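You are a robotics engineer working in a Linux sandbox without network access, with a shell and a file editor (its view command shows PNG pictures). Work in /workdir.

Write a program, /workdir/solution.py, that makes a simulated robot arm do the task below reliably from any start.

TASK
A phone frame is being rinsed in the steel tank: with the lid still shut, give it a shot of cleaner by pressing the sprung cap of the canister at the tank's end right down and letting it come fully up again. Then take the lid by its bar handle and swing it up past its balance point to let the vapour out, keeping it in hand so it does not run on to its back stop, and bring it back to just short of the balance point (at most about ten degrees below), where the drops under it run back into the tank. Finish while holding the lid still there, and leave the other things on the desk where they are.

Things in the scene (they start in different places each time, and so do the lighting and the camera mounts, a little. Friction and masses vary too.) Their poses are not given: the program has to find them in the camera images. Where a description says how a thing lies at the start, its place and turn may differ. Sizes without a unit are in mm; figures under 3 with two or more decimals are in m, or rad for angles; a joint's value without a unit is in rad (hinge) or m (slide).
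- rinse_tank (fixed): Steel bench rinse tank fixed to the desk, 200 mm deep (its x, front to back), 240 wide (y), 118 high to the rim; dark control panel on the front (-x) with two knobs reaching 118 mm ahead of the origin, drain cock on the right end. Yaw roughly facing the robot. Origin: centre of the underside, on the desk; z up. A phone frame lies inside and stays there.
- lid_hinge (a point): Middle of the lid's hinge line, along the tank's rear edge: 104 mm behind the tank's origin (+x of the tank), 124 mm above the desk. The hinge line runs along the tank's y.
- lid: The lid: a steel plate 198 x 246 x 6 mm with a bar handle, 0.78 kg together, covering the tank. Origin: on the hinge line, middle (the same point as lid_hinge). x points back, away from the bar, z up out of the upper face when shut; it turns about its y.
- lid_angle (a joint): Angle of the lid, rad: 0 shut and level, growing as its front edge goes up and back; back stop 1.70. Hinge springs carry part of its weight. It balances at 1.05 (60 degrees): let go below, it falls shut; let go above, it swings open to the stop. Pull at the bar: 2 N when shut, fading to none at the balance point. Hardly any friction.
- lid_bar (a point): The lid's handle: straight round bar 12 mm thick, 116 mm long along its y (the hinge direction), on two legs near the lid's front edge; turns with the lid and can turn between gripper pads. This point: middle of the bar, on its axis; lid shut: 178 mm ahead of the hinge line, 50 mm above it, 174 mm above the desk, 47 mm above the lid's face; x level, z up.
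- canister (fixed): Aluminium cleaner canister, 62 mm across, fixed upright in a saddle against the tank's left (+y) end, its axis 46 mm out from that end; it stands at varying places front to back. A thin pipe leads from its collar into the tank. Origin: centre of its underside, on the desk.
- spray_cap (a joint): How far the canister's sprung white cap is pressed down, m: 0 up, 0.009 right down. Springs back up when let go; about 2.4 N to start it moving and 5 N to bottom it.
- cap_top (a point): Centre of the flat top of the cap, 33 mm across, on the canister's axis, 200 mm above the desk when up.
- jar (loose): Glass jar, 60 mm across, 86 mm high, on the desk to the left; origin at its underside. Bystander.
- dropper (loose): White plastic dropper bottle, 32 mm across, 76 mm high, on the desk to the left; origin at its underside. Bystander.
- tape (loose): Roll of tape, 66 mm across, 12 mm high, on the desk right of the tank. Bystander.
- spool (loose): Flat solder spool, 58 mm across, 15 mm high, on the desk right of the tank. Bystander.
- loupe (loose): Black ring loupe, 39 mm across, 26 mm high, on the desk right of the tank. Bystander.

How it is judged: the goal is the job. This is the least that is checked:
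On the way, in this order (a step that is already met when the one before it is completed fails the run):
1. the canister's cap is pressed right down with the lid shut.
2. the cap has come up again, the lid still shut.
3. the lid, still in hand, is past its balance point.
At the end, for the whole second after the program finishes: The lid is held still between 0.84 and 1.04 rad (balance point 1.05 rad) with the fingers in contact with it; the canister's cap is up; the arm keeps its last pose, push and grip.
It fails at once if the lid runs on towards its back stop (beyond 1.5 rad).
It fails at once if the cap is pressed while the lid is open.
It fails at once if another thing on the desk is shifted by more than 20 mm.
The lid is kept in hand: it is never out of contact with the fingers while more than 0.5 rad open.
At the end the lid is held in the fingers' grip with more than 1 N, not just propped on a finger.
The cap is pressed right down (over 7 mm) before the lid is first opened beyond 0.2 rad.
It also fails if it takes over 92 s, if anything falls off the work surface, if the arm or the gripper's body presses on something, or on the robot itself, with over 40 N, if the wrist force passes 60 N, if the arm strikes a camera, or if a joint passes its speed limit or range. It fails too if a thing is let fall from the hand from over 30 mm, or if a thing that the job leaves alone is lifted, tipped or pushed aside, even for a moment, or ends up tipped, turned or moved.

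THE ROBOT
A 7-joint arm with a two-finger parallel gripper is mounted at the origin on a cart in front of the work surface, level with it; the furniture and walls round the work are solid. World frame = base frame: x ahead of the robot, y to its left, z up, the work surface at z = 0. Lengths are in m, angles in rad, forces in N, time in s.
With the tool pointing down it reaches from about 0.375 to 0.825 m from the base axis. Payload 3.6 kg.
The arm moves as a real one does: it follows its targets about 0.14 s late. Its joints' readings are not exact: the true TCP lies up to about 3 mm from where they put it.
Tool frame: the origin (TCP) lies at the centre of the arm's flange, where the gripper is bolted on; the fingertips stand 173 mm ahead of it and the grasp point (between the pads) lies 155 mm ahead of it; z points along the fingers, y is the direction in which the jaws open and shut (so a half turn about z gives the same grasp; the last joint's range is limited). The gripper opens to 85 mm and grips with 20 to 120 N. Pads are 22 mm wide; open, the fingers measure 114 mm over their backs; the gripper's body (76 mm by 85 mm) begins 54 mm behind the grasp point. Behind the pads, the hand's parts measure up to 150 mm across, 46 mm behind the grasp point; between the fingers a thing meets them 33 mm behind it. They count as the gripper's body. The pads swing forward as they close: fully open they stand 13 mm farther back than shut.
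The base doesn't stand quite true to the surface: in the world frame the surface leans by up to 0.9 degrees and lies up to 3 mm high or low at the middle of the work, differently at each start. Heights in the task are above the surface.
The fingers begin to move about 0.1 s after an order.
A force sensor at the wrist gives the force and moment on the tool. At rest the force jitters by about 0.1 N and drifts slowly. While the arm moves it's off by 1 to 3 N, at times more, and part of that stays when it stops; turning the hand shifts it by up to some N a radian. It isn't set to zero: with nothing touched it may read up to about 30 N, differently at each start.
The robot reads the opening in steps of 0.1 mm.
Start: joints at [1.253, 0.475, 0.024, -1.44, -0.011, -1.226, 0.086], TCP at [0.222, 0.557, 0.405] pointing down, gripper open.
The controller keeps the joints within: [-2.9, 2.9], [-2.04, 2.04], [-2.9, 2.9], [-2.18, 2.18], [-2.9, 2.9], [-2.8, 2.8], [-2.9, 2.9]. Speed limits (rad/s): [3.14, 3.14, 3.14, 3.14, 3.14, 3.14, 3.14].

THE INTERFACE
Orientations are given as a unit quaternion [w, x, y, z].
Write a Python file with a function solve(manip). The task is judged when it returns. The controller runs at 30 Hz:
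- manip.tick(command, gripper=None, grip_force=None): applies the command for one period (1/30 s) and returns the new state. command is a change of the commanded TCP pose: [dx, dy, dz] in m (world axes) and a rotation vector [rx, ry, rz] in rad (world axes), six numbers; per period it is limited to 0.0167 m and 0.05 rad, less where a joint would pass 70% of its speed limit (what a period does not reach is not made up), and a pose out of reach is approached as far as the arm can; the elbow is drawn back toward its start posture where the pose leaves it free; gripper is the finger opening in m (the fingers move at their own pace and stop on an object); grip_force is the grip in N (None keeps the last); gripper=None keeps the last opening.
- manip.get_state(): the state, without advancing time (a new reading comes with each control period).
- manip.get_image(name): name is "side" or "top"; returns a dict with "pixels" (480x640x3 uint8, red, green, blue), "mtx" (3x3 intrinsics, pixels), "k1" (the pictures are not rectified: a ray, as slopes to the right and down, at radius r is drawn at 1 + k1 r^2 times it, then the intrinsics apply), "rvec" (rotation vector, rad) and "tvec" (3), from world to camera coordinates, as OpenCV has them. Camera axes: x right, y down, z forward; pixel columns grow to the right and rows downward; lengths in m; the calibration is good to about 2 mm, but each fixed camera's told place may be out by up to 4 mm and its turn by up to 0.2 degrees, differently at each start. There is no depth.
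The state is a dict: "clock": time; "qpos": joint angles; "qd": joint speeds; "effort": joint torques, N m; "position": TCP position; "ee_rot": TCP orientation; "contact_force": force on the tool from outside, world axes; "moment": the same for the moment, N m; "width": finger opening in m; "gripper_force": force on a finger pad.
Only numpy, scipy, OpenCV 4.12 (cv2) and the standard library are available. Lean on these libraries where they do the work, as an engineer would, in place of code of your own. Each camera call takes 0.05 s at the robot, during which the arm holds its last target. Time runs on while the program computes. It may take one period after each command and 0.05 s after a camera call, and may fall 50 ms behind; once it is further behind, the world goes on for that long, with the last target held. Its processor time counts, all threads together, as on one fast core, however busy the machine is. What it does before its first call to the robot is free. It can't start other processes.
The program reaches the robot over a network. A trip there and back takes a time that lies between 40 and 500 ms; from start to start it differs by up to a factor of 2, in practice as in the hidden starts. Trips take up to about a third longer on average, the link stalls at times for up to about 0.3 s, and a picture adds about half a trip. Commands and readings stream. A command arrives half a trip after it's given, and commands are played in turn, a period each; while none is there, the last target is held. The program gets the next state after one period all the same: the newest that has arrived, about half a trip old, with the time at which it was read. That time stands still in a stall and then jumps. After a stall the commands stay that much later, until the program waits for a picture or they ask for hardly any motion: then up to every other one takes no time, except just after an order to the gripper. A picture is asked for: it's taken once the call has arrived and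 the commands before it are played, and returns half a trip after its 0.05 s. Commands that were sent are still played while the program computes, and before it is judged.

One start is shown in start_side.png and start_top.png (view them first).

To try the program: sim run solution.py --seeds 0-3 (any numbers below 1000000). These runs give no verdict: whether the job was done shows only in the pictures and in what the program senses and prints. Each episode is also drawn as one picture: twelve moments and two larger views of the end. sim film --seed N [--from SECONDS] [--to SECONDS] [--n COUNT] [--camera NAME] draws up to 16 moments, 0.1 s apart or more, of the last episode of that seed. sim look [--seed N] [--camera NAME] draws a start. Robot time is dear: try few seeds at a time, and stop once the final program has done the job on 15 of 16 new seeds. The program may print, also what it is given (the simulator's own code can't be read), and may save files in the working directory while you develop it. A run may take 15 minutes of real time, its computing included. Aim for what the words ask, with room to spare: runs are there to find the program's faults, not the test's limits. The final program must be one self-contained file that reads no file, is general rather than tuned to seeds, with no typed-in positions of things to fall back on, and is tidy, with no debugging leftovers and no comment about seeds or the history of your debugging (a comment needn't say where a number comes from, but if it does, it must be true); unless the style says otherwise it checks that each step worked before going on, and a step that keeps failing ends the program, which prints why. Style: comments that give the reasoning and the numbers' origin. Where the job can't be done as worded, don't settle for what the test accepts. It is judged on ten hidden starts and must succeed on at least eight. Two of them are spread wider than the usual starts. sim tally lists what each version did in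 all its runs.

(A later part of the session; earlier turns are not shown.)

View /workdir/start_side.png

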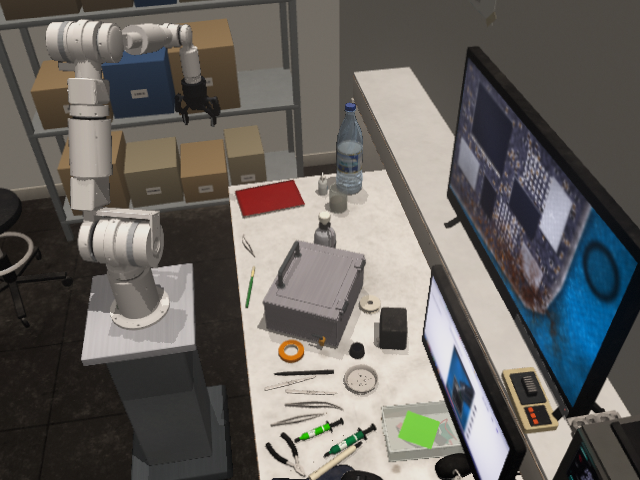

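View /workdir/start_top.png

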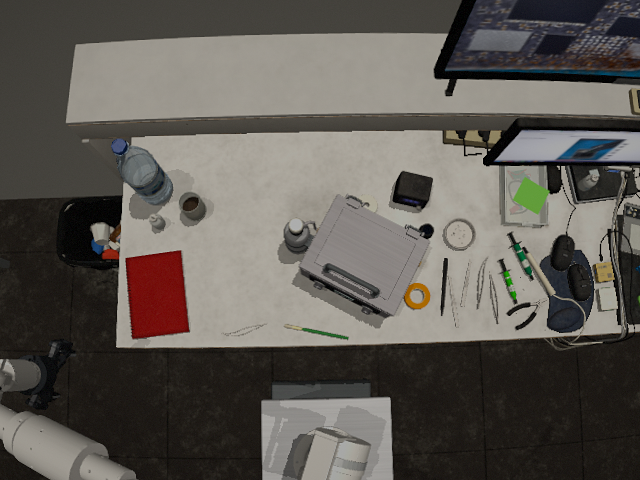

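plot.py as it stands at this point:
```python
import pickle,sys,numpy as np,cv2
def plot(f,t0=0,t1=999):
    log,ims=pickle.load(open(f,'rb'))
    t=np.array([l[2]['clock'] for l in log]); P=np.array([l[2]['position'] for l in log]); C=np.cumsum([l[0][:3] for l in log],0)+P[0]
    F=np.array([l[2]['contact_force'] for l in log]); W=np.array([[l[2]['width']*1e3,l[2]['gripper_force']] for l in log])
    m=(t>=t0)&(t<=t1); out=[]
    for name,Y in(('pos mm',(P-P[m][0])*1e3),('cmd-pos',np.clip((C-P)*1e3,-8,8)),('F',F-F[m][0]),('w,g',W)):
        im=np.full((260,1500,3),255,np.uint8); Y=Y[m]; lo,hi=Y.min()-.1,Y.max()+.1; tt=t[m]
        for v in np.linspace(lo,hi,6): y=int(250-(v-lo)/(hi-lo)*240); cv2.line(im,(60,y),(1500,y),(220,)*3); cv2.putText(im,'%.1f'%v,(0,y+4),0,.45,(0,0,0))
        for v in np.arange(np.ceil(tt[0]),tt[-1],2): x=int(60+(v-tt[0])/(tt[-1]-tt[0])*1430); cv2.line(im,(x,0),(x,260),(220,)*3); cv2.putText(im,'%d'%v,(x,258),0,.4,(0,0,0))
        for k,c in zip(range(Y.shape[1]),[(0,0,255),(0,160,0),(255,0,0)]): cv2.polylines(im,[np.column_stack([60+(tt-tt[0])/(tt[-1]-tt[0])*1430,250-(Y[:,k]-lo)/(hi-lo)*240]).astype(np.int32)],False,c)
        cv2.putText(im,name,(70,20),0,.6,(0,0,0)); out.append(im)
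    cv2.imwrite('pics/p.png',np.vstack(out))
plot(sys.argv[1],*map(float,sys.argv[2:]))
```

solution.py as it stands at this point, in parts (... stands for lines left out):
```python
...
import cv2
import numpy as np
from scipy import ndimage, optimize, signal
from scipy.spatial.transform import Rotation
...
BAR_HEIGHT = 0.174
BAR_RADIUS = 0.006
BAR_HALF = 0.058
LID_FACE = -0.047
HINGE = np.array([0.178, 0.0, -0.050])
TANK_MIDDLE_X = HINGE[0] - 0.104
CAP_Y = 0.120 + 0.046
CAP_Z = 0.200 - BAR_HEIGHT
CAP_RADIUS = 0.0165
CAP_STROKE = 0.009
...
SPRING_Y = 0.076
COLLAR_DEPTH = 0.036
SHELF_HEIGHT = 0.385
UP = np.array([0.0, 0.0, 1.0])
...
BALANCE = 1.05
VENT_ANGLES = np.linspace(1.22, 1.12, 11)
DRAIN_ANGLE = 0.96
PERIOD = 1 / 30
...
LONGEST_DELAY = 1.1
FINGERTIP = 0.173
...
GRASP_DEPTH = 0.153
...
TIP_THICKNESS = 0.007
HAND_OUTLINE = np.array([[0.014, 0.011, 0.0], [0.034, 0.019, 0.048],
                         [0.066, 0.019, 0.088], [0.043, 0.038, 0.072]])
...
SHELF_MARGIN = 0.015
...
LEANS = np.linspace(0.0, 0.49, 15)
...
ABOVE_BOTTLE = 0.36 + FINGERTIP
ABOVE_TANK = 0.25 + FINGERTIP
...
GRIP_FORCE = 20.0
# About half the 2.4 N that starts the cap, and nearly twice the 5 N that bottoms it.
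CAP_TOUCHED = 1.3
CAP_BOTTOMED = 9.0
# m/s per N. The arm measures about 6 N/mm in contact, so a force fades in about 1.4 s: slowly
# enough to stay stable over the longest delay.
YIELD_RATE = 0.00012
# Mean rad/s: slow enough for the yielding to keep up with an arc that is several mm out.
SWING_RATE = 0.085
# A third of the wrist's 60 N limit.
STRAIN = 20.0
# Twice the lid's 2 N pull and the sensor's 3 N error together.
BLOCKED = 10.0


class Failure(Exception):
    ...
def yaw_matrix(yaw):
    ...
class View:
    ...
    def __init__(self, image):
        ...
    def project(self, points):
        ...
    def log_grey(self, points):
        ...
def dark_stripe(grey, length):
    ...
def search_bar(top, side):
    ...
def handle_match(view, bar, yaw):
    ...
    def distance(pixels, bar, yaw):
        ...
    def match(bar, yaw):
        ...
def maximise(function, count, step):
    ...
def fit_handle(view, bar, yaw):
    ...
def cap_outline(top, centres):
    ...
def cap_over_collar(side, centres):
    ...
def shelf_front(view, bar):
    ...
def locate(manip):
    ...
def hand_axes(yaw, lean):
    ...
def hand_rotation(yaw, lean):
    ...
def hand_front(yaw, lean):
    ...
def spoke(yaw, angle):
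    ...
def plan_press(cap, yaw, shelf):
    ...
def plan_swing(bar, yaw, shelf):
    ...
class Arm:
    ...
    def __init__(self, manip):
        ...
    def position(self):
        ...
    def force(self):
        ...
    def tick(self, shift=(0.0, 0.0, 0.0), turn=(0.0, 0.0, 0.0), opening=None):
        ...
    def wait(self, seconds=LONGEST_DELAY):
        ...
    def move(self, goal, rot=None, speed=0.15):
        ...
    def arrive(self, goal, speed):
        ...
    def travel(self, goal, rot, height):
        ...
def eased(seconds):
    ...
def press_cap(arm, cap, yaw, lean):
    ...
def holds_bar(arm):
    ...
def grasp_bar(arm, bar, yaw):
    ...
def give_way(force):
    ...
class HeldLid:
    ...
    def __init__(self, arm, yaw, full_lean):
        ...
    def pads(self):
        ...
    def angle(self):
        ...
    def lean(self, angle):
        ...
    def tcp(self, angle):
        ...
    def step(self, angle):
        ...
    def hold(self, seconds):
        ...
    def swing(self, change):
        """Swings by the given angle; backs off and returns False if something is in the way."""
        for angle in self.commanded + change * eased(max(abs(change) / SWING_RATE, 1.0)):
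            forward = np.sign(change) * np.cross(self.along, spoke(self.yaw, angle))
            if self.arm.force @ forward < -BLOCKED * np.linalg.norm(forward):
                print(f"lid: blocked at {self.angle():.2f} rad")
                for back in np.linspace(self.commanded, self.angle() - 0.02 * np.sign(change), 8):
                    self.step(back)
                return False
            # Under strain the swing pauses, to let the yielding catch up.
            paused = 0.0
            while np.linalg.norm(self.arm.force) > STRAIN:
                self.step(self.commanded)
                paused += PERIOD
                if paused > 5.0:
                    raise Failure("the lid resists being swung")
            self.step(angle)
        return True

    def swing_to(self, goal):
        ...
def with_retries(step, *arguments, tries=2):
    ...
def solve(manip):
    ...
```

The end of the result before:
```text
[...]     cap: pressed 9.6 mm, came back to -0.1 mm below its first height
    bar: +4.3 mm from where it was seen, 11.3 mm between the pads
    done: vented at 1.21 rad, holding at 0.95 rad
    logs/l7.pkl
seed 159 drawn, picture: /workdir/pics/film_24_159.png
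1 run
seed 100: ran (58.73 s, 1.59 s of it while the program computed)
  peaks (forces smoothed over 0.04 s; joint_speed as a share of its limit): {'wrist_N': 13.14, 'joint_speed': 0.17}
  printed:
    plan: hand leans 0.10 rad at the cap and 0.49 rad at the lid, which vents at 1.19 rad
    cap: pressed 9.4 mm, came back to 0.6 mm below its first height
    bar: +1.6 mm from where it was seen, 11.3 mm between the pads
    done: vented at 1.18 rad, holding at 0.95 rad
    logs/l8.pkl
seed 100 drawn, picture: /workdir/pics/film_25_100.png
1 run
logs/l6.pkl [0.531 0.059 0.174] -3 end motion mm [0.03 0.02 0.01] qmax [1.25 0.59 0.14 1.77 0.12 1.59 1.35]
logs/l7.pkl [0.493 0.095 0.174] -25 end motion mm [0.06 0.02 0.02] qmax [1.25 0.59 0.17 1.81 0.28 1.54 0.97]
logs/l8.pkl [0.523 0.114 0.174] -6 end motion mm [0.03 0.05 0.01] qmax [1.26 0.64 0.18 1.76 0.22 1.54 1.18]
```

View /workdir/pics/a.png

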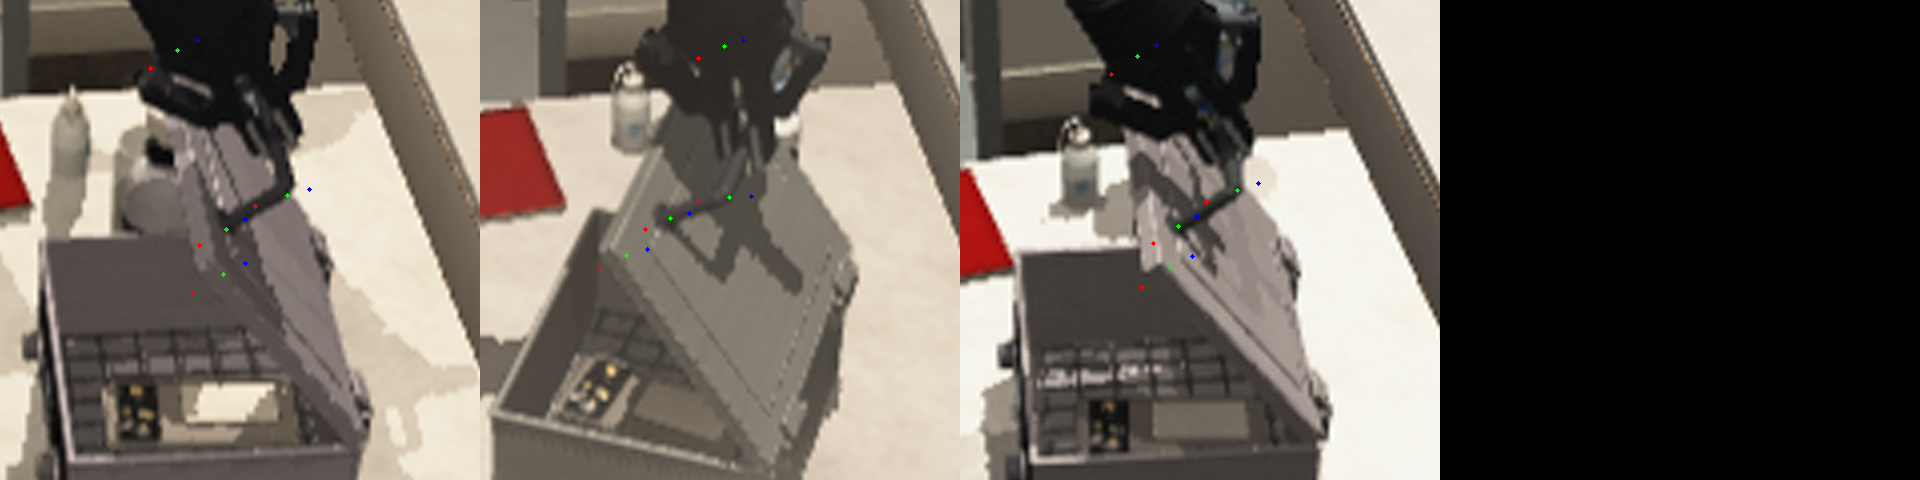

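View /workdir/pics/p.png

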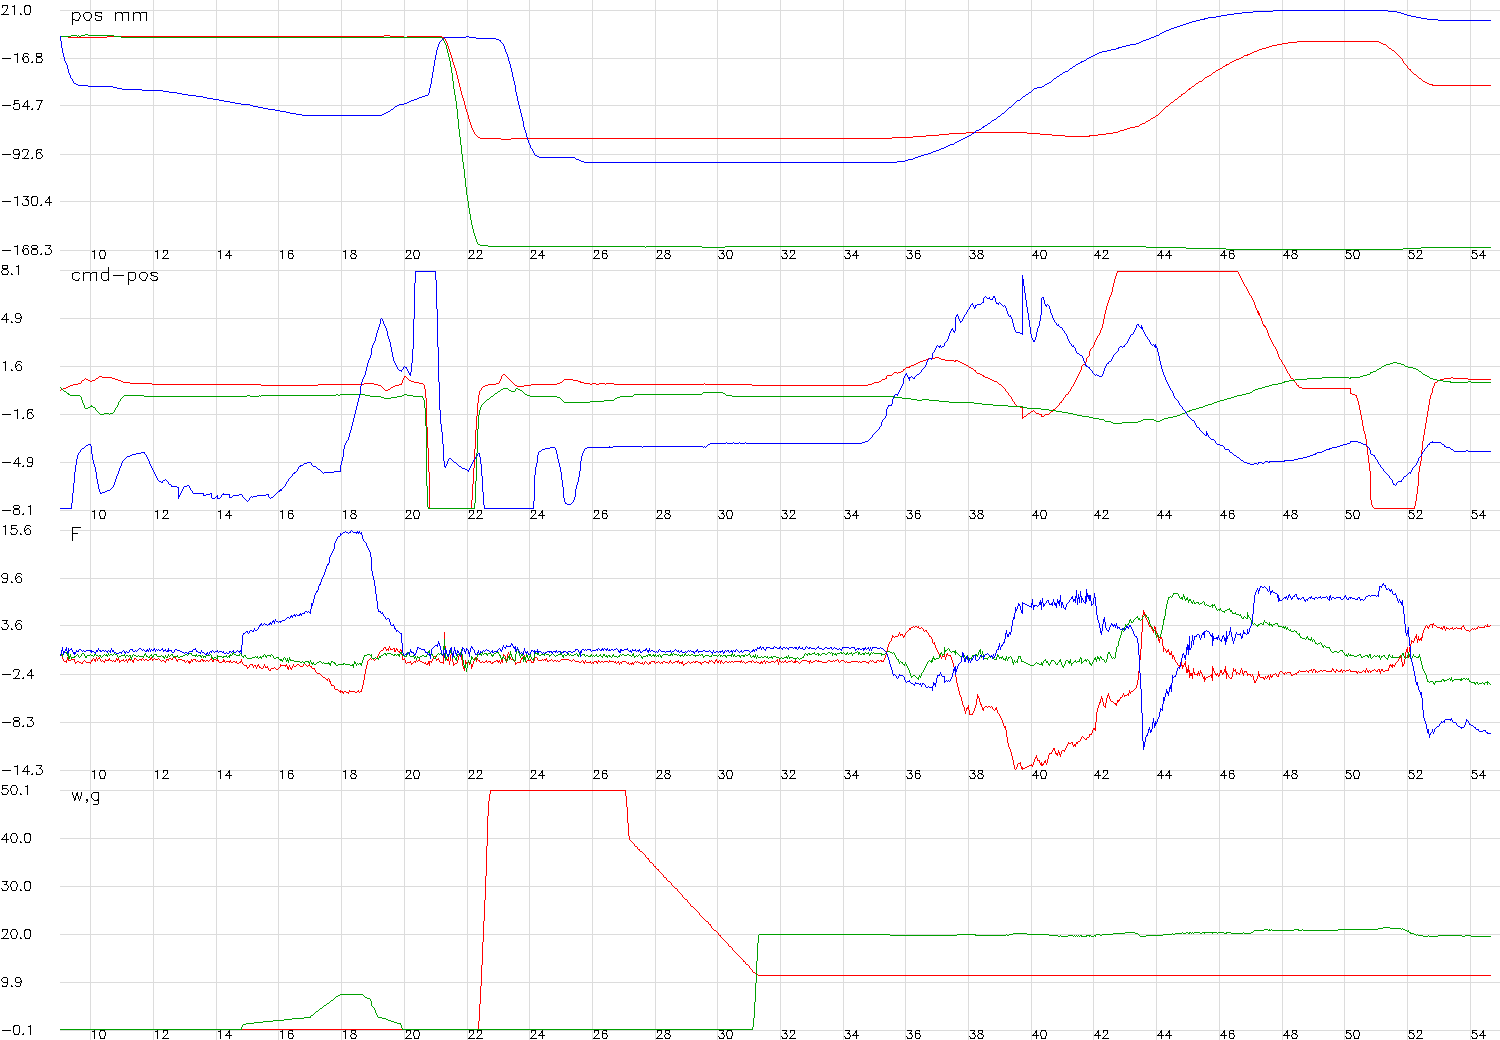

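```bash
cd /workdir; cat > marg.py <<'E'
import pickle,sys; from solution import *
for f in sys.argv[1:]:
    log,ims=pickle.load(open(f,'rb')); g=[i for i,l in enumerate(log) if l[2]['gripper_force']>17 and l[2]['width']>.005][0]; f0=log[g-125][2]['contact_force']; g+=60
    Rm=lambda s:Rotation.from_quat(s['ee_rot'],scalar_first=True).as_matrix()
    a=Rm(log[g][2])[:,1]; yaw=np.arctan2(a[1],a[0]); R=yaw_matrix(yaw); h=log[g][2]['position']+.153*Rm(log[g][2])[:,2]-spoke(yaw,0); S=[];T=[];F=[]
    for l in log[g:]:
        s=l[2]; z=(Rm(s)[:,2]@R)[::2]; p=((s['position']+.153*Rm(s)[:,2]-h)@R)[::2]; n=p-(p@z)*z; b=n-np.sqrt(HINGE@HINGE-n@n)*z
        S.append((b-p)@z*1e3); fo=((s['contact_force']-f0)@R); T.append(fo[::2]@np.array([b[1],-b[0]])/.185); F.append(np.linalg.norm(fo))
    print(f,'roll to tips mm: min %.1f max %.1f end %.1f'%(min(S),max(S),S[-1]),'tangential %.1f..%.1f'%(min(T),max(T)),'|F| %.1f'%max(F))
E
python3 marg.py logs/l[1345678].pkl
```

```text
logs/l1.pkl roll to tips mm: min -0.7 max 4.5 end 4.5 tangential -4.1..2.5 |F| 8.9
logs/l3.pkl roll to tips mm: min -0.4 max 4.2 end 3.4 tangential -4.3..3.3 |F| 20.4
logs/l4.pkl roll to tips mm: min -0.3 max 3.6 end 3.2 tangential -3.9..2.0 |F| 21.9
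logs/l5.pkl roll to tips mm: min -0.2 max 5.1 end 5.1 tangential -4.3..1.8 |F| 9.7
logs/l6.pkl roll to tips mm: min -0.0 max 7.3 end 7.3 tangential -3.8..2.4 |F| 14.8
logs/l7.pkl roll to tips mm: min -0.0 max 6.5 end 4.7 tangential -4.4..6.2 |F| 16.3
logs/l8.pkl roll to tips mm: min -0.4 max 4.4 end 4.0 tangential -4.2..2.8 |F| 12.3
```

```bash
cd /workdir; python3 plot.py logs/l4.pkl 24; cp pics/p.png pics/p2.png; python3 plot.py logs/l7.pkl 26
```

View /workdir/pics/p2.png

View /workdir/pics/p.png

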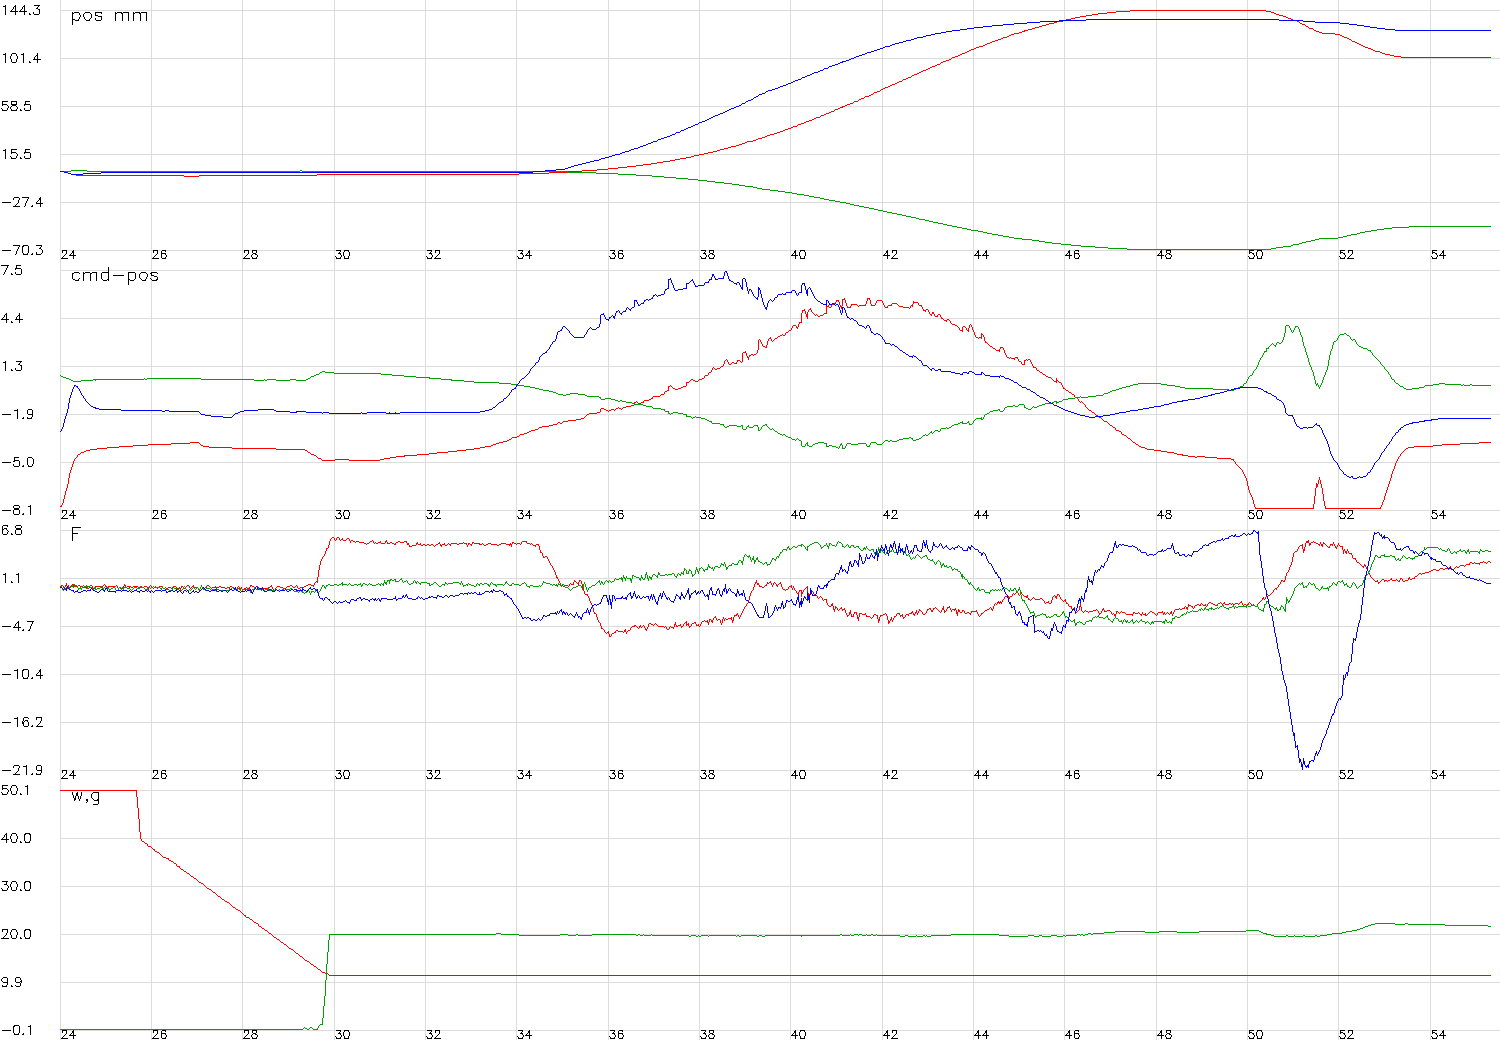

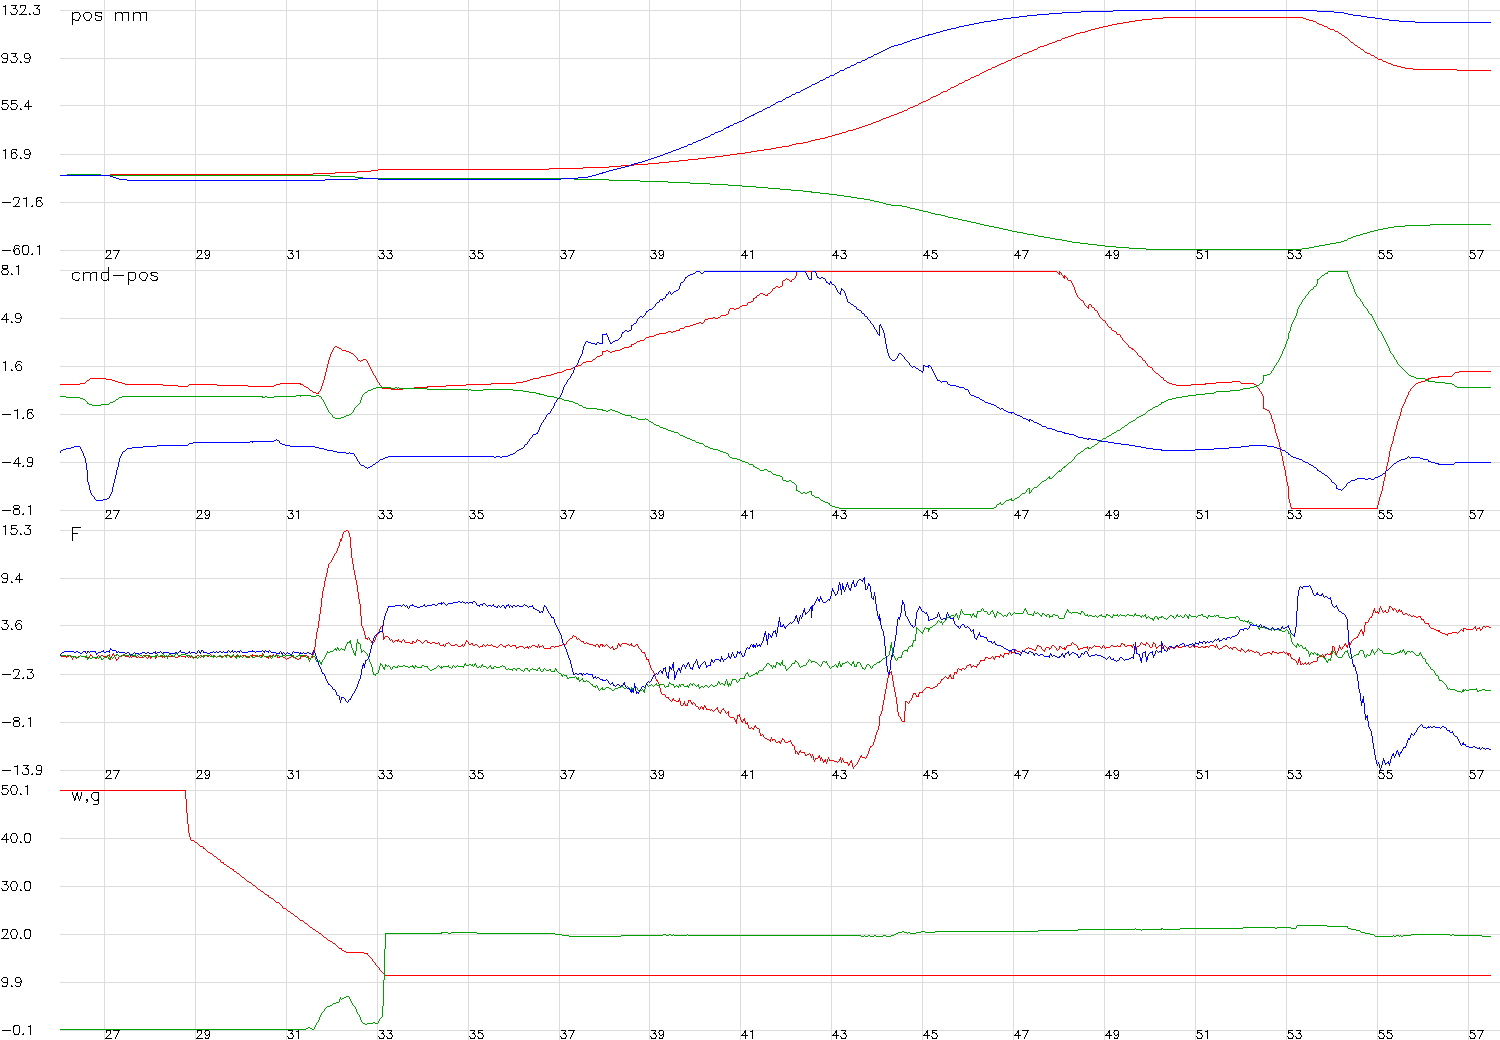

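```bash
cd /workdir; python3 - <<'E'
s=open('solution.py').read()
def rep(a,b):
    global s
    assert s.count(a)==1,a
    s=s.replace(a,b)
rep('''        for angle in self.commanded + change * eased(max(abs(change) / SWING_RATE, 1.0)):
            forward = np.sign(change) * np.cross(self.along, spoke(self.yaw, angle))''','''        # Two extra seconds soften short swings, where the joints stick as they reverse.
        for angle in self.commanded + change * eased(2.0 + abs(change) / SWING_RATE):
            forward = np.sign(change) * np.cross(self.along, spoke(self.yaw, self.angle()))''')
rep("# Mean rad/s: slow","# rad/s: slow")
rep("SWING_RATE = 0.085","SWING_RATE = 0.08")
open('solution.py','w').write(s)
E
sed 's/^SHELF_MARGIN = .*/SHELF_MARGIN = -0.012/' solution.py | cat - wrap.py > dev.py; sim run dev.py --seeds 23; cat solution.py; awk 'length>100' solution.py
```

```text
seed 23: ran (65.02 s, 1.57 s of it while the program computed)
  peaks (forces smoothed over 0.04 s; joint_speed as a share of its limit): {'wrist_N': 19.19, 'joint_speed': 0.18}
  printed:
    plan: hand leans 0.00 rad at the cap and 0.31 rad at the lid, which vents at 1.22 rad
    cap: pressed 9.4 mm, came back to 0.1 mm below its first height
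    bar: -0.0 mm from where it was seen, 11.3 mm between the pads
    lid: blocked at 1.20 rad
    done: vented at 1.20 rad, holding at 0.95 rad
    logs/l9.pkl
seed 23 drawn, picture: /workdir/pics/film_26_23.png
1 run
"""Give the rinse tank a shot of cleaner, air it, and hold its lid just short of balance.

The two fixed cameras place the lid's bar and the canister's cap to within several millimetres;
touch does the rest. The hand does not turn with the lid, as the round bar turns between the pads.
It points straight down, except that it leans towards the robot where its knuckles would
otherwise meet the shelf that overhangs the back of the desk.
"""
import cv2
import numpy as np
from scipy import ndimage, optimize, signal
from scipy.spatial.transform import Rotation

# Geometry from the task sheet, in the tank's axes, measured from the middle of the shut lid's bar.
BAR_HEIGHT = 0.174
BAR_RADIUS = 0.006
BAR_HALF = 0.058
LID_FACE = -0.047
HINGE = np.array([0.178, 0.0, -0.050])
TANK_MIDDLE_X = HINGE[0] - 0.104
CAP_Y = 0.120 + 0.046
CAP_Z = 0.200 - BAR_HEIGHT
CAP_RADIUS = 0.0165
CAP_STROKE = 0.009
# Measured in the camera pictures: the hinge springs' distance from the middle, how far below the
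# cap's top the side camera's line of sight to the black collar cuts the canister's axis, and the
# height of the shelf's top.
SPRING_Y = 0.076
COLLAR_DEPTH = 0.036
SHELF_HEIGHT = 0.385
UP = np.array([0.0, 0.0, 1.0])

# The lid vents ten degrees past balance, or down to four where the shelf leaves no more room. It
# ends five degrees short of balance: the middle of the ten degrees allowed.
BALANCE = 1.05
VENT_ANGLES = np.linspace(1.22, 1.12, 11)
DRAIN_ANGLE = 0.96

PERIOD = 1 / 30
# From a command to its reading: a slow network trip (0.67 s), a stall (0.3 s), the arm's lag.
LONGEST_DELAY = 1.1
FINGERTIP = 0.173
# 20 mm in from the fingertips: the bar can roll up to 10 mm along the pads (its radius times the
# angle it turns between them).
GRASP_DEPTH = 0.153
# The nearly shut hand's outline, estimated from the pictures: a finger's thickness at its tip, and
# the corners of fingertip, finger joint, knuckle and body as (half size across the jaws, half
# size along the bar, distance behind the fingertips).
TIP_THICKNESS = 0.007
HAND_OUTLINE = np.array([[0.014, 0.011, 0.0], [0.034, 0.019, 0.048],
                         [0.066, 0.019, 0.088], [0.043, 0.038, 0.072]])
# Covers the cameras' and the arm's errors.
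SHELF_MARGIN = 0.015
# Up to 28 degrees, which leaves about 10 mm between the near finger and the open lid's front edge.
LEANS = np.linspace(0.0, 0.49, 15)
# TCP heights for travelling: over the 0.32 m water bottle on the left of the desk, and over the
# cap, the highest thing on the tank.
ABOVE_BOTTLE = 0.36 + FINGERTIP
ABOVE_TANK = 0.25 + FINGERTIP
# The gripper's least: ten times the lid's pull, and the bar turns easily between the pads.
GRIP_FORCE = 20.0
# About half the 2.4 N that starts the cap, and nearly twice the 5 N that bottoms it.
CAP_TOUCHED = 1.3
CAP_BOTTOMED = 9.0
# m/s per N. The arm measures about 6 N/mm in contact, so a force fades in about 1.4 s: slowly
# enough to stay stable over the longest delay.
YIELD_RATE = 0.00012
# rad/s: slow enough for the yielding to keep up with an arc that is several mm out.
SWING_RATE = 0.08
# A third of the wrist's 60 N limit.
STRAIN = 20.0
# Twice the lid's 2 N pull and the sensor's 3 N error together.
BLOCKED = 10.0


class Failure(Exception):
    """A step did not work; the message says why."""


def yaw_matrix(yaw):
    return Rotation.from_euler("z", yaw).as_matrix()


# ---------------------------------------------------------------------------- finding things

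class View:
    """One camera picture with its calibration."""

    def __init__(self, image):
        self.grey = cv2.cvtColor(image["pixels"], cv2.COLOR_RGB2GRAY).astype(np.float32)
        self.rot = cv2.Rodrigues(np.asarray(image["rvec"], float))[0]
        self.shift = np.asarray(image["tvec"], float)
        self.mtx = np.asarray(image["mtx"], float)
        self.k1 = float(image["k1"])
        self.eye = -self.rot.T @ self.shift

    def project(self, points):
        # Written out because cv2.projectPoints also builds a Jacobian, too slow for whole grids.
        cam = points @ self.rot.T + self.shift
        slopes = cam[..., :2] / cam[..., 2:]
        slopes *= 1 + self.k1 * (slopes ** 2).sum(-1, keepdims=True)
        return slopes * np.diag(self.mtx)[:2] + self.mtx[:2, 2]

    def log_grey(self, points):
        """Log brightness at a 2-D array of world points: its differences ignore the lighting."""
        pixels = self.project(points).astype(np.float32)
        return np.log(10 + cv2.remap(self.grey, pixels, None, cv2.INTER_LINEAR,
                                     borderMode=cv2.BORDER_REPLICATE))


def dark_stripe(grey, length):
    """How much darker a level stripe is than both its sides, on a grid of 2.5 mm."""
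    core = ndimage.uniform_filter1d(grey, 3, axis=0)
    contrast = np.minimum(np.roll(core, 5, 0), np.roll(core, -5, 0)) - core
    # Clipped, so that a short pitch-black thing cannot outdo the long grey bar.
    return ndimage.uniform_filter1d(np.clip(contrast, -0.1, 0.45), length, axis=1)


def search_bar(top, side):
    """Rough place and yaw of the bar, searched over the arm's reach in front of the robot.

    The bar is a dark stripe that both cameras see at its known height, with a plain lid
    behind it and the two dark hinge springs behind that.
    """
    step = 0.0025
    u, v = np.meshgrid(np.arange(-0.3, 0.45, step), np.arange(-0.42, 0.42, step), indexing="ij")
    best = (-np.inf, None, None)
    for yaw in np.radians(np.arange(-66, 67, 3)):
        rot = yaw_matrix(yaw)
        grid = np.dstack([u, v, 0 * u]) @ rot.T + [0.5, 0.0, BAR_HEIGHT]
        score = dark_stripe(top.log_grey(grid), 41)
        # The maximum filters allow for the cameras' disagreement and the coarse yaw steps.
        score += 0.5 * ndimage.maximum_filter(dark_stripe(side.log_grey(grid), 41), 7)
        lid = top.log_grey(grid + rot @ [0.5 * HINGE[0], 0.0, LID_FACE])
        mean, square = (ndimage.uniform_filter(g, (37, 61)) for g in (lid, lid ** 2))
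        score -= np.sqrt(np.maximum(square - mean ** 2, 0))
        springs = ndimage.maximum_filter(dark_stripe(top.log_grey(grid + rot @ HINGE), 11), 5)
        apart = round(SPRING_Y / step)
        score += np.minimum(np.roll(springs, apart, 1), np.roll(springs, -apart, 1))
        score[(np.hypot(grid[..., 0], grid[..., 1]) > 0.8) | (grid[..., 0] < 0.25)] = -np.inf
        peak = np.unravel_index(score.argmax(), score.shape)
        if score[peak] > best[0]:
            best = (score[peak], grid[peak], yaw)
    return best


def handle_match(view, bar, yaw):
    """Returns a function of (bar, yaw): the picture's correlation with a drawn dark handle."""
    corners = np.array([[0, -BAR_HALF, LID_FACE], [0, -BAR_HALF, 0],
                        [0, BAR_HALF, 0], [0, BAR_HALF, LID_FACE]])
    radius = BAR_RADIUS * view.mtx[0, 0] / np.linalg.norm(bar - view.eye)

    def distance(pixels, bar, yaw):
        ends = view.project(corners @ yaw_matrix(yaw).T + bar)
        offset, along = pixels[:, None] - ends[:-1], np.diff(ends, axis=0)
        share = np.clip((offset * along).sum(-1) / (along ** 2).sum(-1), 0, 1)
        return np.linalg.norm(offset - share[..., None] * along, axis=-1).min(1)

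    pixels = np.mgrid[-60:61, -60:61].reshape(2, -1).T + view.project(bar).astype(int)
    pixels = pixels[distance(pixels, bar, yaw) < radius + 5]
    grey = ndimage.map_coordinates(view.grey, pixels.T[::-1], order=0, mode="nearest")
    # Shadows on the lid are lighter than the handle: flattening the light end mutes them.
    dark, light = np.percentile(grey, [12, 80])
    grey = np.clip(grey, dark, dark + 0.6 * (light - dark))

    def match(bar, yaw):
        return np.corrcoef(np.tanh((distance(pixels, bar, yaw) - radius) / 0.7), grey)[0, 1]
    return match


def maximise(function, count, step):
    simplex = np.vstack([np.zeros(count), step * np.eye(count)])
    result = optimize.minimize(lambda x: -function(x), np.zeros(count), method="Nelder-Mead",
                               options={"initial_simplex": simplex, "xatol": 5e-5, "fatol": 1e-4})
    return result.x, -result.fun


def fit_handle(view, bar, yaw):
    """Refines place (at the known height) and yaw in one picture; also gives the correlation."""
    for _ in range(2):
        match = handle_match(view, bar, yaw)
        (dx, dy, tip), quality = maximise(
            lambda x: match(bar + [x[0], x[1], 0], yaw + x[2] / BAR_HALF), 3, 0.003)
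        bar, yaw = bar + [dx, dy, 0], yaw + tip / BAR_HALF
    return bar, yaw, quality


def cap_outline(top, centres):
    """How well a plain light disc with a darker outline stands out at each of the centres."""
    angles = np.linspace(0, 2 * np.pi, 36, endpoint=False)
    ring = np.column_stack([np.cos(angles), np.sin(angles), 0 * angles])
    inside, outline = (np.array([top.log_grey(centres[:, None] + share * CAP_RADIUS * ring)
                                 for share in shares])
                       for shares in ((0.25, 0.55, 0.8), (1.0, 1.1, 1.2)))
    contrast = inside.mean((0, 2))[:, None] - outline.min(0)
    return np.clip(contrast, 0, 0.4).mean(1) - 2 * inside.std((0, 2))


def cap_over_collar(side, centres):
    """How much darker the collar's place is than the cap above it and the shoulder below."""
    towards = (side.eye - centres.mean(0)) * [1, 1, 0]
    towards /= np.linalg.norm(towards)
    row = np.linspace(-0.015, 0.015, 11)[:, None] * np.cross(UP, towards)
    cap, collar, shoulder = (side.log_grey(centres[:, None] + row - depth * UP).mean(1)
                             for depth in (0.0, COLLAR_DEPTH, 2 * COLLAR_DEPTH))
    return 0.5 * (cap + shoulder) - collar


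def shelf_front(view, bar):
    """World x of the shelf's edge: the long line where its dark front meets its light top."""
    x, y = np.meshgrid(bar[0] + np.arange(0.1, 0.45, 0.001), bar[1] + np.linspace(-0.2, 0.35, 40))
    grey = view.log_grey(np.dstack([x, y, 0 * x + SHELF_HEIGHT]))
    step = np.percentile(ndimage.gaussian_filter1d(grey, 3, axis=1, order=1), 30, axis=0)
    if step.max() < 0.006:
        raise Failure("the shelf's edge was not found in the pictures")
    # Over a shaded desk the front's lower edge is such a line too, about 40 mm nearer.
    lines, _ = signal.find_peaks(step[:step.argmax() + 60], height=0.4 * step.max())
    return x[0, max(lines, default=step.argmax())]


def locate(manip):
    """The bar's middle, the tank's yaw, the cap's top and the x of the shelf's front."""
    top, side = View(manip.get_image("top")), View(manip.get_image("side"))
    score, bar, yaw = search_bar(top, side)
    bar, yaw, top_quality = fit_handle(top, bar, yaw)
    side_bar, side_yaw, side_quality = fit_handle(side, bar, yaw)
    if (score < 0.6 or min(top_quality, side_quality) < 0.45
            or np.linalg.norm(side_bar - bar) > 0.03):
        raise Failure("the lid's handle was not found in the pictures")

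    # The canister stands somewhere along the tank's left end. Each camera looks for it from its
    # own fit of the handle, so that its calibration error drops out.
    x, y = np.meshgrid(np.arange(-0.1, 0.1, 0.001), np.arange(-0.008, 0.0081, 0.001))
    places = np.dstack([x + TANK_MIDDLE_X, y + CAP_Y, 0 * x + CAP_Z]) @ yaw_matrix(yaw).T
    disc = cap_outline(top, places.reshape(-1, 3) + bar).reshape(x.shape)
    collar = cap_over_collar(side, places.reshape(-1, 3) + side_bar).reshape(x.shape).max(0)
    collar = ndimage.maximum_filter1d(collar, 11)
    peak = np.unravel_index((disc + 0.15 * collar).argmax(), x.shape)
    if disc[peak] < 0.05 or collar[peak[1]] < 0.3:
        raise Failure("the canister's cap was not found in the pictures")

    # The cameras' errors are independent, so they are averaged. The side camera looks along y
    # and is farther off, so it counts for less, above all in y.
    shelf = 0.6 * shelf_front(top, bar) + 0.4 * shelf_front(side, side_bar)
    bar = bar + (side_bar - bar) * [0.4, 0.2, 0.0]
    return bar, yaw + 0.2 * (side_yaw - yaw), bar + places[peak], shelf


# ---------------------------------------------------------------------------- clearing the shelf

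def hand_axes(yaw, lean):
    """Columns: across the jaws, along the bar, and from the fingertips back to the wrist."""
    return Rotation.from_euler("ZY", [yaw, -lean]).as_matrix()


def hand_rotation(yaw, lean):
    across, along, back = hand_axes(yaw, lean).T
    return Rotation.from_matrix(np.column_stack([along, across, -back]))


def hand_front(yaw, lean):
    """How far the hand reaches beyond the middle of its fingertips, towards the shelf."""
    across, along, back = hand_axes(yaw, lean)[0]
    return (HAND_OUTLINE @ [across, abs(along), back]).max()


def spoke(yaw, angle):
    """From the hinge to the bar, in world axes, with the lid open by the angle."""
    return Rotation.from_euler("ZY", [yaw, angle]).apply(-HINGE)


def plan_press(cap, yaw, shelf):
    """The least lean at which the hand clears the shelf over the cap."""
    room = shelf - SHELF_MARGIN - cap[0] - TIP_THICKNESS
    return next((lean for lean in LEANS if hand_front(yaw, lean) < room), LEANS[-1])


def plan_swing(bar, yaw, shelf):
    """The widest vent angle, and the least lean for it, at which hand and bar clear the shelf."""
    bar_front = BAR_RADIUS + BAR_HALF * abs(np.sin(yaw))
    for angle in VENT_ANGLES:
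        room = shelf - SHELF_MARGIN - (bar + spoke(yaw, angle) - spoke(yaw, 0.0))[0]
        for lean in LEANS:
            tips = -(FINGERTIP - GRASP_DEPTH) * hand_axes(yaw, lean)[0, 2]
            if max(tips + hand_front(yaw, lean), bar_front) < room:
                return angle, lean
    # No room for the whole margin: the swing still backs off if it feels the shelf.
    return VENT_ANGLES[-1], LEANS[-1]


# ---------------------------------------------------------------------------- moving the arm

class Arm:
    """The robot, with a record of the commanded pose (its commands are only changes)."""

    def __init__(self, manip):
        self.manip = manip
        self.state = manip.get_state()
        self.target = np.array(self.state["position"], float)
        self.target_rot = Rotation.from_quat(self.state["ee_rot"], scalar_first=True)
        self.force_zero = np.array(self.state["contact_force"], float)

    @property
    def position(self):
        return np.asarray(self.state["position"])

    @property
    def force(self):
        return self.state["contact_force"] - self.force_zero

    def tick(self, shift=(0.0, 0.0, 0.0), turn=(0.0, 0.0, 0.0), opening=None):
        self.target = self.target + shift
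        self.target_rot = Rotation.from_rotvec(turn) * self.target_rot
        self.state = self.manip.tick(np.r_[shift, turn], gripper=opening, grip_force=GRIP_FORCE)

    def wait(self, seconds=LONGEST_DELAY):
        for _ in range(round(seconds / PERIOD)):
            self.tick()

    def move(self, goal, rot=None, speed=0.15):
        """A smooth straight move; speed is the mean, and the hand turns at 0.5 rad/s at most."""
        shift = goal - self.target
        turn = np.zeros(3) if rot is None else (rot * self.target_rot.inv()).as_rotvec()
        seconds = max(np.linalg.norm(shift) / speed, np.linalg.norm(turn) / 0.5, 0.4)
        for share in np.diff(eased(seconds)):
            self.tick(share * shift, share * turn)

    def arrive(self, goal, speed):
        """Moves to a free place, checks that the arm got there and zeroes the force sensor."""
        self.move(goal, speed=speed)
        for _ in range(3):
            self.wait()
            miss = goal - self.position
            # The joints stick within a millimetre or two, so less cannot be asked for.
            if np.linalg.norm(miss) < 0.003:
                break
            if np.linalg.norm(miss) > 0.02:
                raise Failure(f"the arm stopped {1e3 * np.linalg.norm(miss):.0f} mm from its goal")
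            self.move(self.target + miss)
        else:
            raise Failure("the arm does not settle at its goal")
        readings = []
        for _ in range(8):
            self.tick()
            readings.append(self.state["contact_force"])
        self.force_zero = np.mean(readings, axis=0)

    def travel(self, goal, rot, height):
        """Straight up to the height, then level to above the goal."""
        self.move(np.r_[self.target[:2], height], speed=0.12)
        self.move(np.r_[goal[:2], height], rot)


def eased(seconds):
    """Progress from 0 to 1, one value a period, starting and ending at rest."""
    return 0.5 - 0.5 * np.cos(np.linspace(0, np.pi, round(seconds / PERIOD) + 1))


# ---------------------------------------------------------------------------- the cap

def press_cap(arm, cap, yaw, lean):
    """Presses the cap down and lets it up with the shut fingertips; returns its felt height."""
    across, _, back = hand_axes(yaw, lean).T
    # A leaning hand presses with the near finger's outer edge, so that is aimed at the cap.
    to_tcp = FINGERTIP * back + (TIP_THICKNESS * across if lean > 0 else 0.0)
    # The desk's height and lean and the arm's own error add up to about 10 mm at worst.
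    gap = 0.013
    arm.tick(opening=0.0)
    arm.travel(cap + to_tcp, hand_rotation(yaw, lean), ABOVE_BOTTLE)
    arm.arrive(cap + to_tcp + gap * UP, speed=0.09)

    # Down until the force is well over the spring's 5 N. Commands still under way run on
    # against the stop, so the second half of the stroke (from 3.5 N) is taken slowly.
    touch = arm.position[2]
    lowest = arm.target[2] - 2 * gap - CAP_STROKE
    while arm.force[2] < CAP_BOTTOMED:
        if arm.target[2] < lowest:
            raise Failure("no cap was felt under the fingers")
        if arm.force[2] < CAP_TOUCHED:
            touch = arm.position[2]
        arm.tick(-UP * PERIOD * (0.0045 if arm.force[2] < 3.5 else 0.0018))
    arm.wait(0.5)
    stroke = touch - arm.position[2]

    # Back up slowly: a cap that rises freely keeps pushing on the fingers up to its old height.
    parted = arm.position[2]
    while arm.position[2] < touch + 0.002:
        if arm.target[2] > touch + 0.02:
            raise Failure("the arm does not come up from the cap")
        if arm.force[2] > CAP_TOUCHED:
            parted = arm.position[2]
        arm.tick(UP * PERIOD * 0.008)
    print(f"cap: pressed {1e3 * stroke:.1f} mm, came back to {1e3 * (touch - parted):.1f} mm "
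          "below its first height")
    if not CAP_STROKE - 0.0015 < stroke < CAP_STROKE + 0.005:
        raise Failure(f"the cap gave way by {1e3 * stroke:.1f} mm, not by its 9 mm")
    if touch - parted > 0.002:
        raise Failure("the cap did not come fully up again")
    return touch - to_tcp[2]


# ---------------------------------------------------------------------------- the lid

def holds_bar(arm):
    return (abs(arm.state["width"] - 2 * BAR_RADIUS) < 0.004
            and arm.state["gripper_force"] > 0.25 * GRIP_FORCE)


def grasp_bar(arm, bar, yaw):
    """Takes the bar from above, centring the hand on it by touch as the lid cannot give way."""
    across = yaw_matrix(yaw)[:, 0]
    arm.travel(bar, hand_rotation(yaw, 0.0), ABOVE_TANK)
    # Wide enough to pass the bar with 19 mm to spare on each side.
    wide = 0.05
    arm.tick(opening=wide)
    arm.wait(0.5)
    arm.arrive(bar + GRASP_DEPTH * UP, speed=0.07)

    # The opening at which the first pad touches tells how far off centre the hand is.
    for opening in np.arange(0.04, 0.0, -0.007 * PERIOD):
        arm.tick(opening=opening)
        push = arm.force @ across
        if abs(push) > 2.0 or holds_bar(arm):
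            break
    off_centre = np.sign(push) * max(arm.state["width"] / 2 - BAR_RADIUS, 0.0)
    arm.move(arm.target + off_centre * across, speed=0.01)
    for opening in np.arange(opening, 0.0, -0.012 * PERIOD):
        arm.tick(opening=opening)
    arm.tick(opening=0.0)
    for _ in range(round(2 * LONGEST_DELAY / PERIOD)):
        arm.tick(give_way(arm.force @ across) * across)
    print(f"bar: {1e3 * off_centre:+.1f} mm from where it was seen, "
          f"{1e3 * arm.state['width']:.1f} mm between the pads")
    if not holds_bar(arm):
        arm.tick(opening=wide)
        arm.wait()
        raise Failure("the bar is not between the pads")


def give_way(force):
    """One period's move along a force, to relieve it."""
    return np.clip(YIELD_RATE * force, -0.003, 0.003) * PERIOD


class HeldLid:
    """Swings the lid by its bar, which the upright hand has just grasped with the lid shut."""

    def __init__(self, arm, yaw, full_lean):
        self.arm, self.yaw, self.full_lean = arm, yaw, full_lean
        self.along = yaw_matrix(yaw)[:, 1]
        self.hinge = self.pads()[0] - spoke(yaw, 0.0)
        self.commanded = 0.0
        self.widest = 0.0

    def pads(self):
        """The point where the bar was grasped and the fingers' direction, as the arm reads them."""
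        fingers = Rotation.from_quat(self.arm.state["ee_rot"], scalar_first=True).apply(UP)
        return self.arm.position + GRASP_DEPTH * fingers, fingers

    def angle(self):
        """The lid's angle. The bar may roll along the pads but cannot move across them, so it
        lies where the fingers' line meets its circle round the hinge."""
        point, fingers = self.pads()
        point, fingers = (np.array([point - self.hinge, fingers]) @ yaw_matrix(self.yaw))[:, ::2]
        nearest = point - (point @ fingers) * fingers
        x, z = nearest - np.sqrt(max(HINGE @ HINGE - nearest @ nearest, 0.0)) * fingers
        return np.arctan2(z, -x) - np.arctan2(-HINGE[2], HINGE[0])

    def lean(self, angle):
        """Grows smoothly as the lid opens, and is complete well before the shelf is near."""
        return self.full_lean * np.sin(0.5 * np.pi * min(angle / 0.9, 1.0)) ** 2

    def tcp(self, angle):
        return spoke(self.yaw, angle) + GRASP_DEPTH * hand_axes(self.yaw, self.lean(angle))[:, 2]

    def step(self, angle):
        """One period on the bar's arc, yielding towards the hinge and along it.

        The lid cannot move in those two directions, so any force there is an error of the arc.
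        """
        radial = spoke(self.yaw, angle) / np.linalg.norm(HINGE)
        shift = self.tcp(angle) - self.tcp(self.commanded)
        shift += sum(give_way(self.arm.force @ axis) * axis for axis in (radial, self.along))
        self.arm.tick(shift, (self.lean(self.commanded) - self.lean(angle)) * self.along)
        self.commanded = angle
        self.widest = max(self.widest, self.angle())
        if not holds_bar(self.arm):
            raise Failure("the bar slipped from the fingers")

    def hold(self, seconds):
        for _ in range(round(seconds / PERIOD)):
            self.step(self.commanded)

    def swing(self, change):
        """Swings by the given angle; backs off and returns False if something is in the way."""
        # Two extra seconds soften short swings, where the joints stick as they reverse.
        for angle in self.commanded + change * eased(2.0 + abs(change) / SWING_RATE):
            forward = np.sign(change) * np.cross(self.along, spoke(self.yaw, self.angle()))
            if self.arm.force @ forward < -BLOCKED * np.linalg.norm(forward):
                print(f"lid: blocked at {self.angle():.2f} rad")
                for back in np.linspace(self.commanded, self.angle() - 0.02 * np.sign(change), 8):
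                    self.step(back)
                return False
            # Under strain the swing pauses, to let the yielding catch up.
            paused = 0.0
            while np.linalg.norm(self.arm.force) > STRAIN:
                self.step(self.commanded)
                paused += PERIOD
                if paused > 5.0:
                    raise Failure("the lid resists being swung")
            self.step(angle)
        return True

    def swing_to(self, goal):
        """Swings to the goal, then trims the angle reached if need be."""
        change = goal - self.commanded
        for _ in range(3):
            free = self.swing(change)
            self.hold(LONGEST_DELAY)
            change = np.clip(goal - self.angle(), -0.1, 0.1)
            if not free or abs(change) < 0.02:
                return


# ---------------------------------------------------------------------------- the job

def with_retries(step, *arguments, tries=2):
    for _ in range(tries - 1):
        try:
            return step(*arguments)
        except Failure as failure:
            print(f"trying again: {failure}")
    return step(*arguments)


def solve(manip):
    try:
        bar, yaw, cap, shelf = with_retries(locate, manip, tries=3)
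        press_lean = plan_press(cap, yaw, shelf)
        vent_angle, swing_lean = plan_swing(bar, yaw, shelf)
        print(f"plan: hand leans {press_lean:.2f} rad at the cap and {swing_lean:.2f} rad at the "
              f"lid, which vents at {vent_angle:.2f} rad")

        arm = Arm(manip)
        cap_height = with_retries(press_cap, arm, cap, yaw, press_lean)
        # The felt height of the cap tells how high the desk really lies.
        bar[2] = cap_height - CAP_Z
        with_retries(grasp_bar, arm, bar, yaw)

        lid = HeldLid(arm, yaw, swing_lean)
        lid.swing_to(vent_angle)
        # The desk's lean and the arm's error make the angle uncertain by about 0.03 rad.
        if lid.widest < BALANCE + 0.03:
            raise Failure(f"the lid opened only to {lid.widest:.2f} rad")
        lid.hold(1.0)  # Lets the vapour out.
        lid.swing_to(DRAIN_ANGLE)

        # Lets the last commands play out, so that the lid is at rest when the program ends.
        arm.wait()
        if not holds_bar(arm) or abs(lid.angle() - DRAIN_ANGLE) > 0.05:
            raise Failure(f"the lid is not held just short of balance ({lid.angle():.2f} rad)")
        print(f"done: vented at {lid.widest:.2f} rad, holding at {lid.angle():.2f} rad")
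    except Failure as failure:
        print(f"stopped: {failure}")
```

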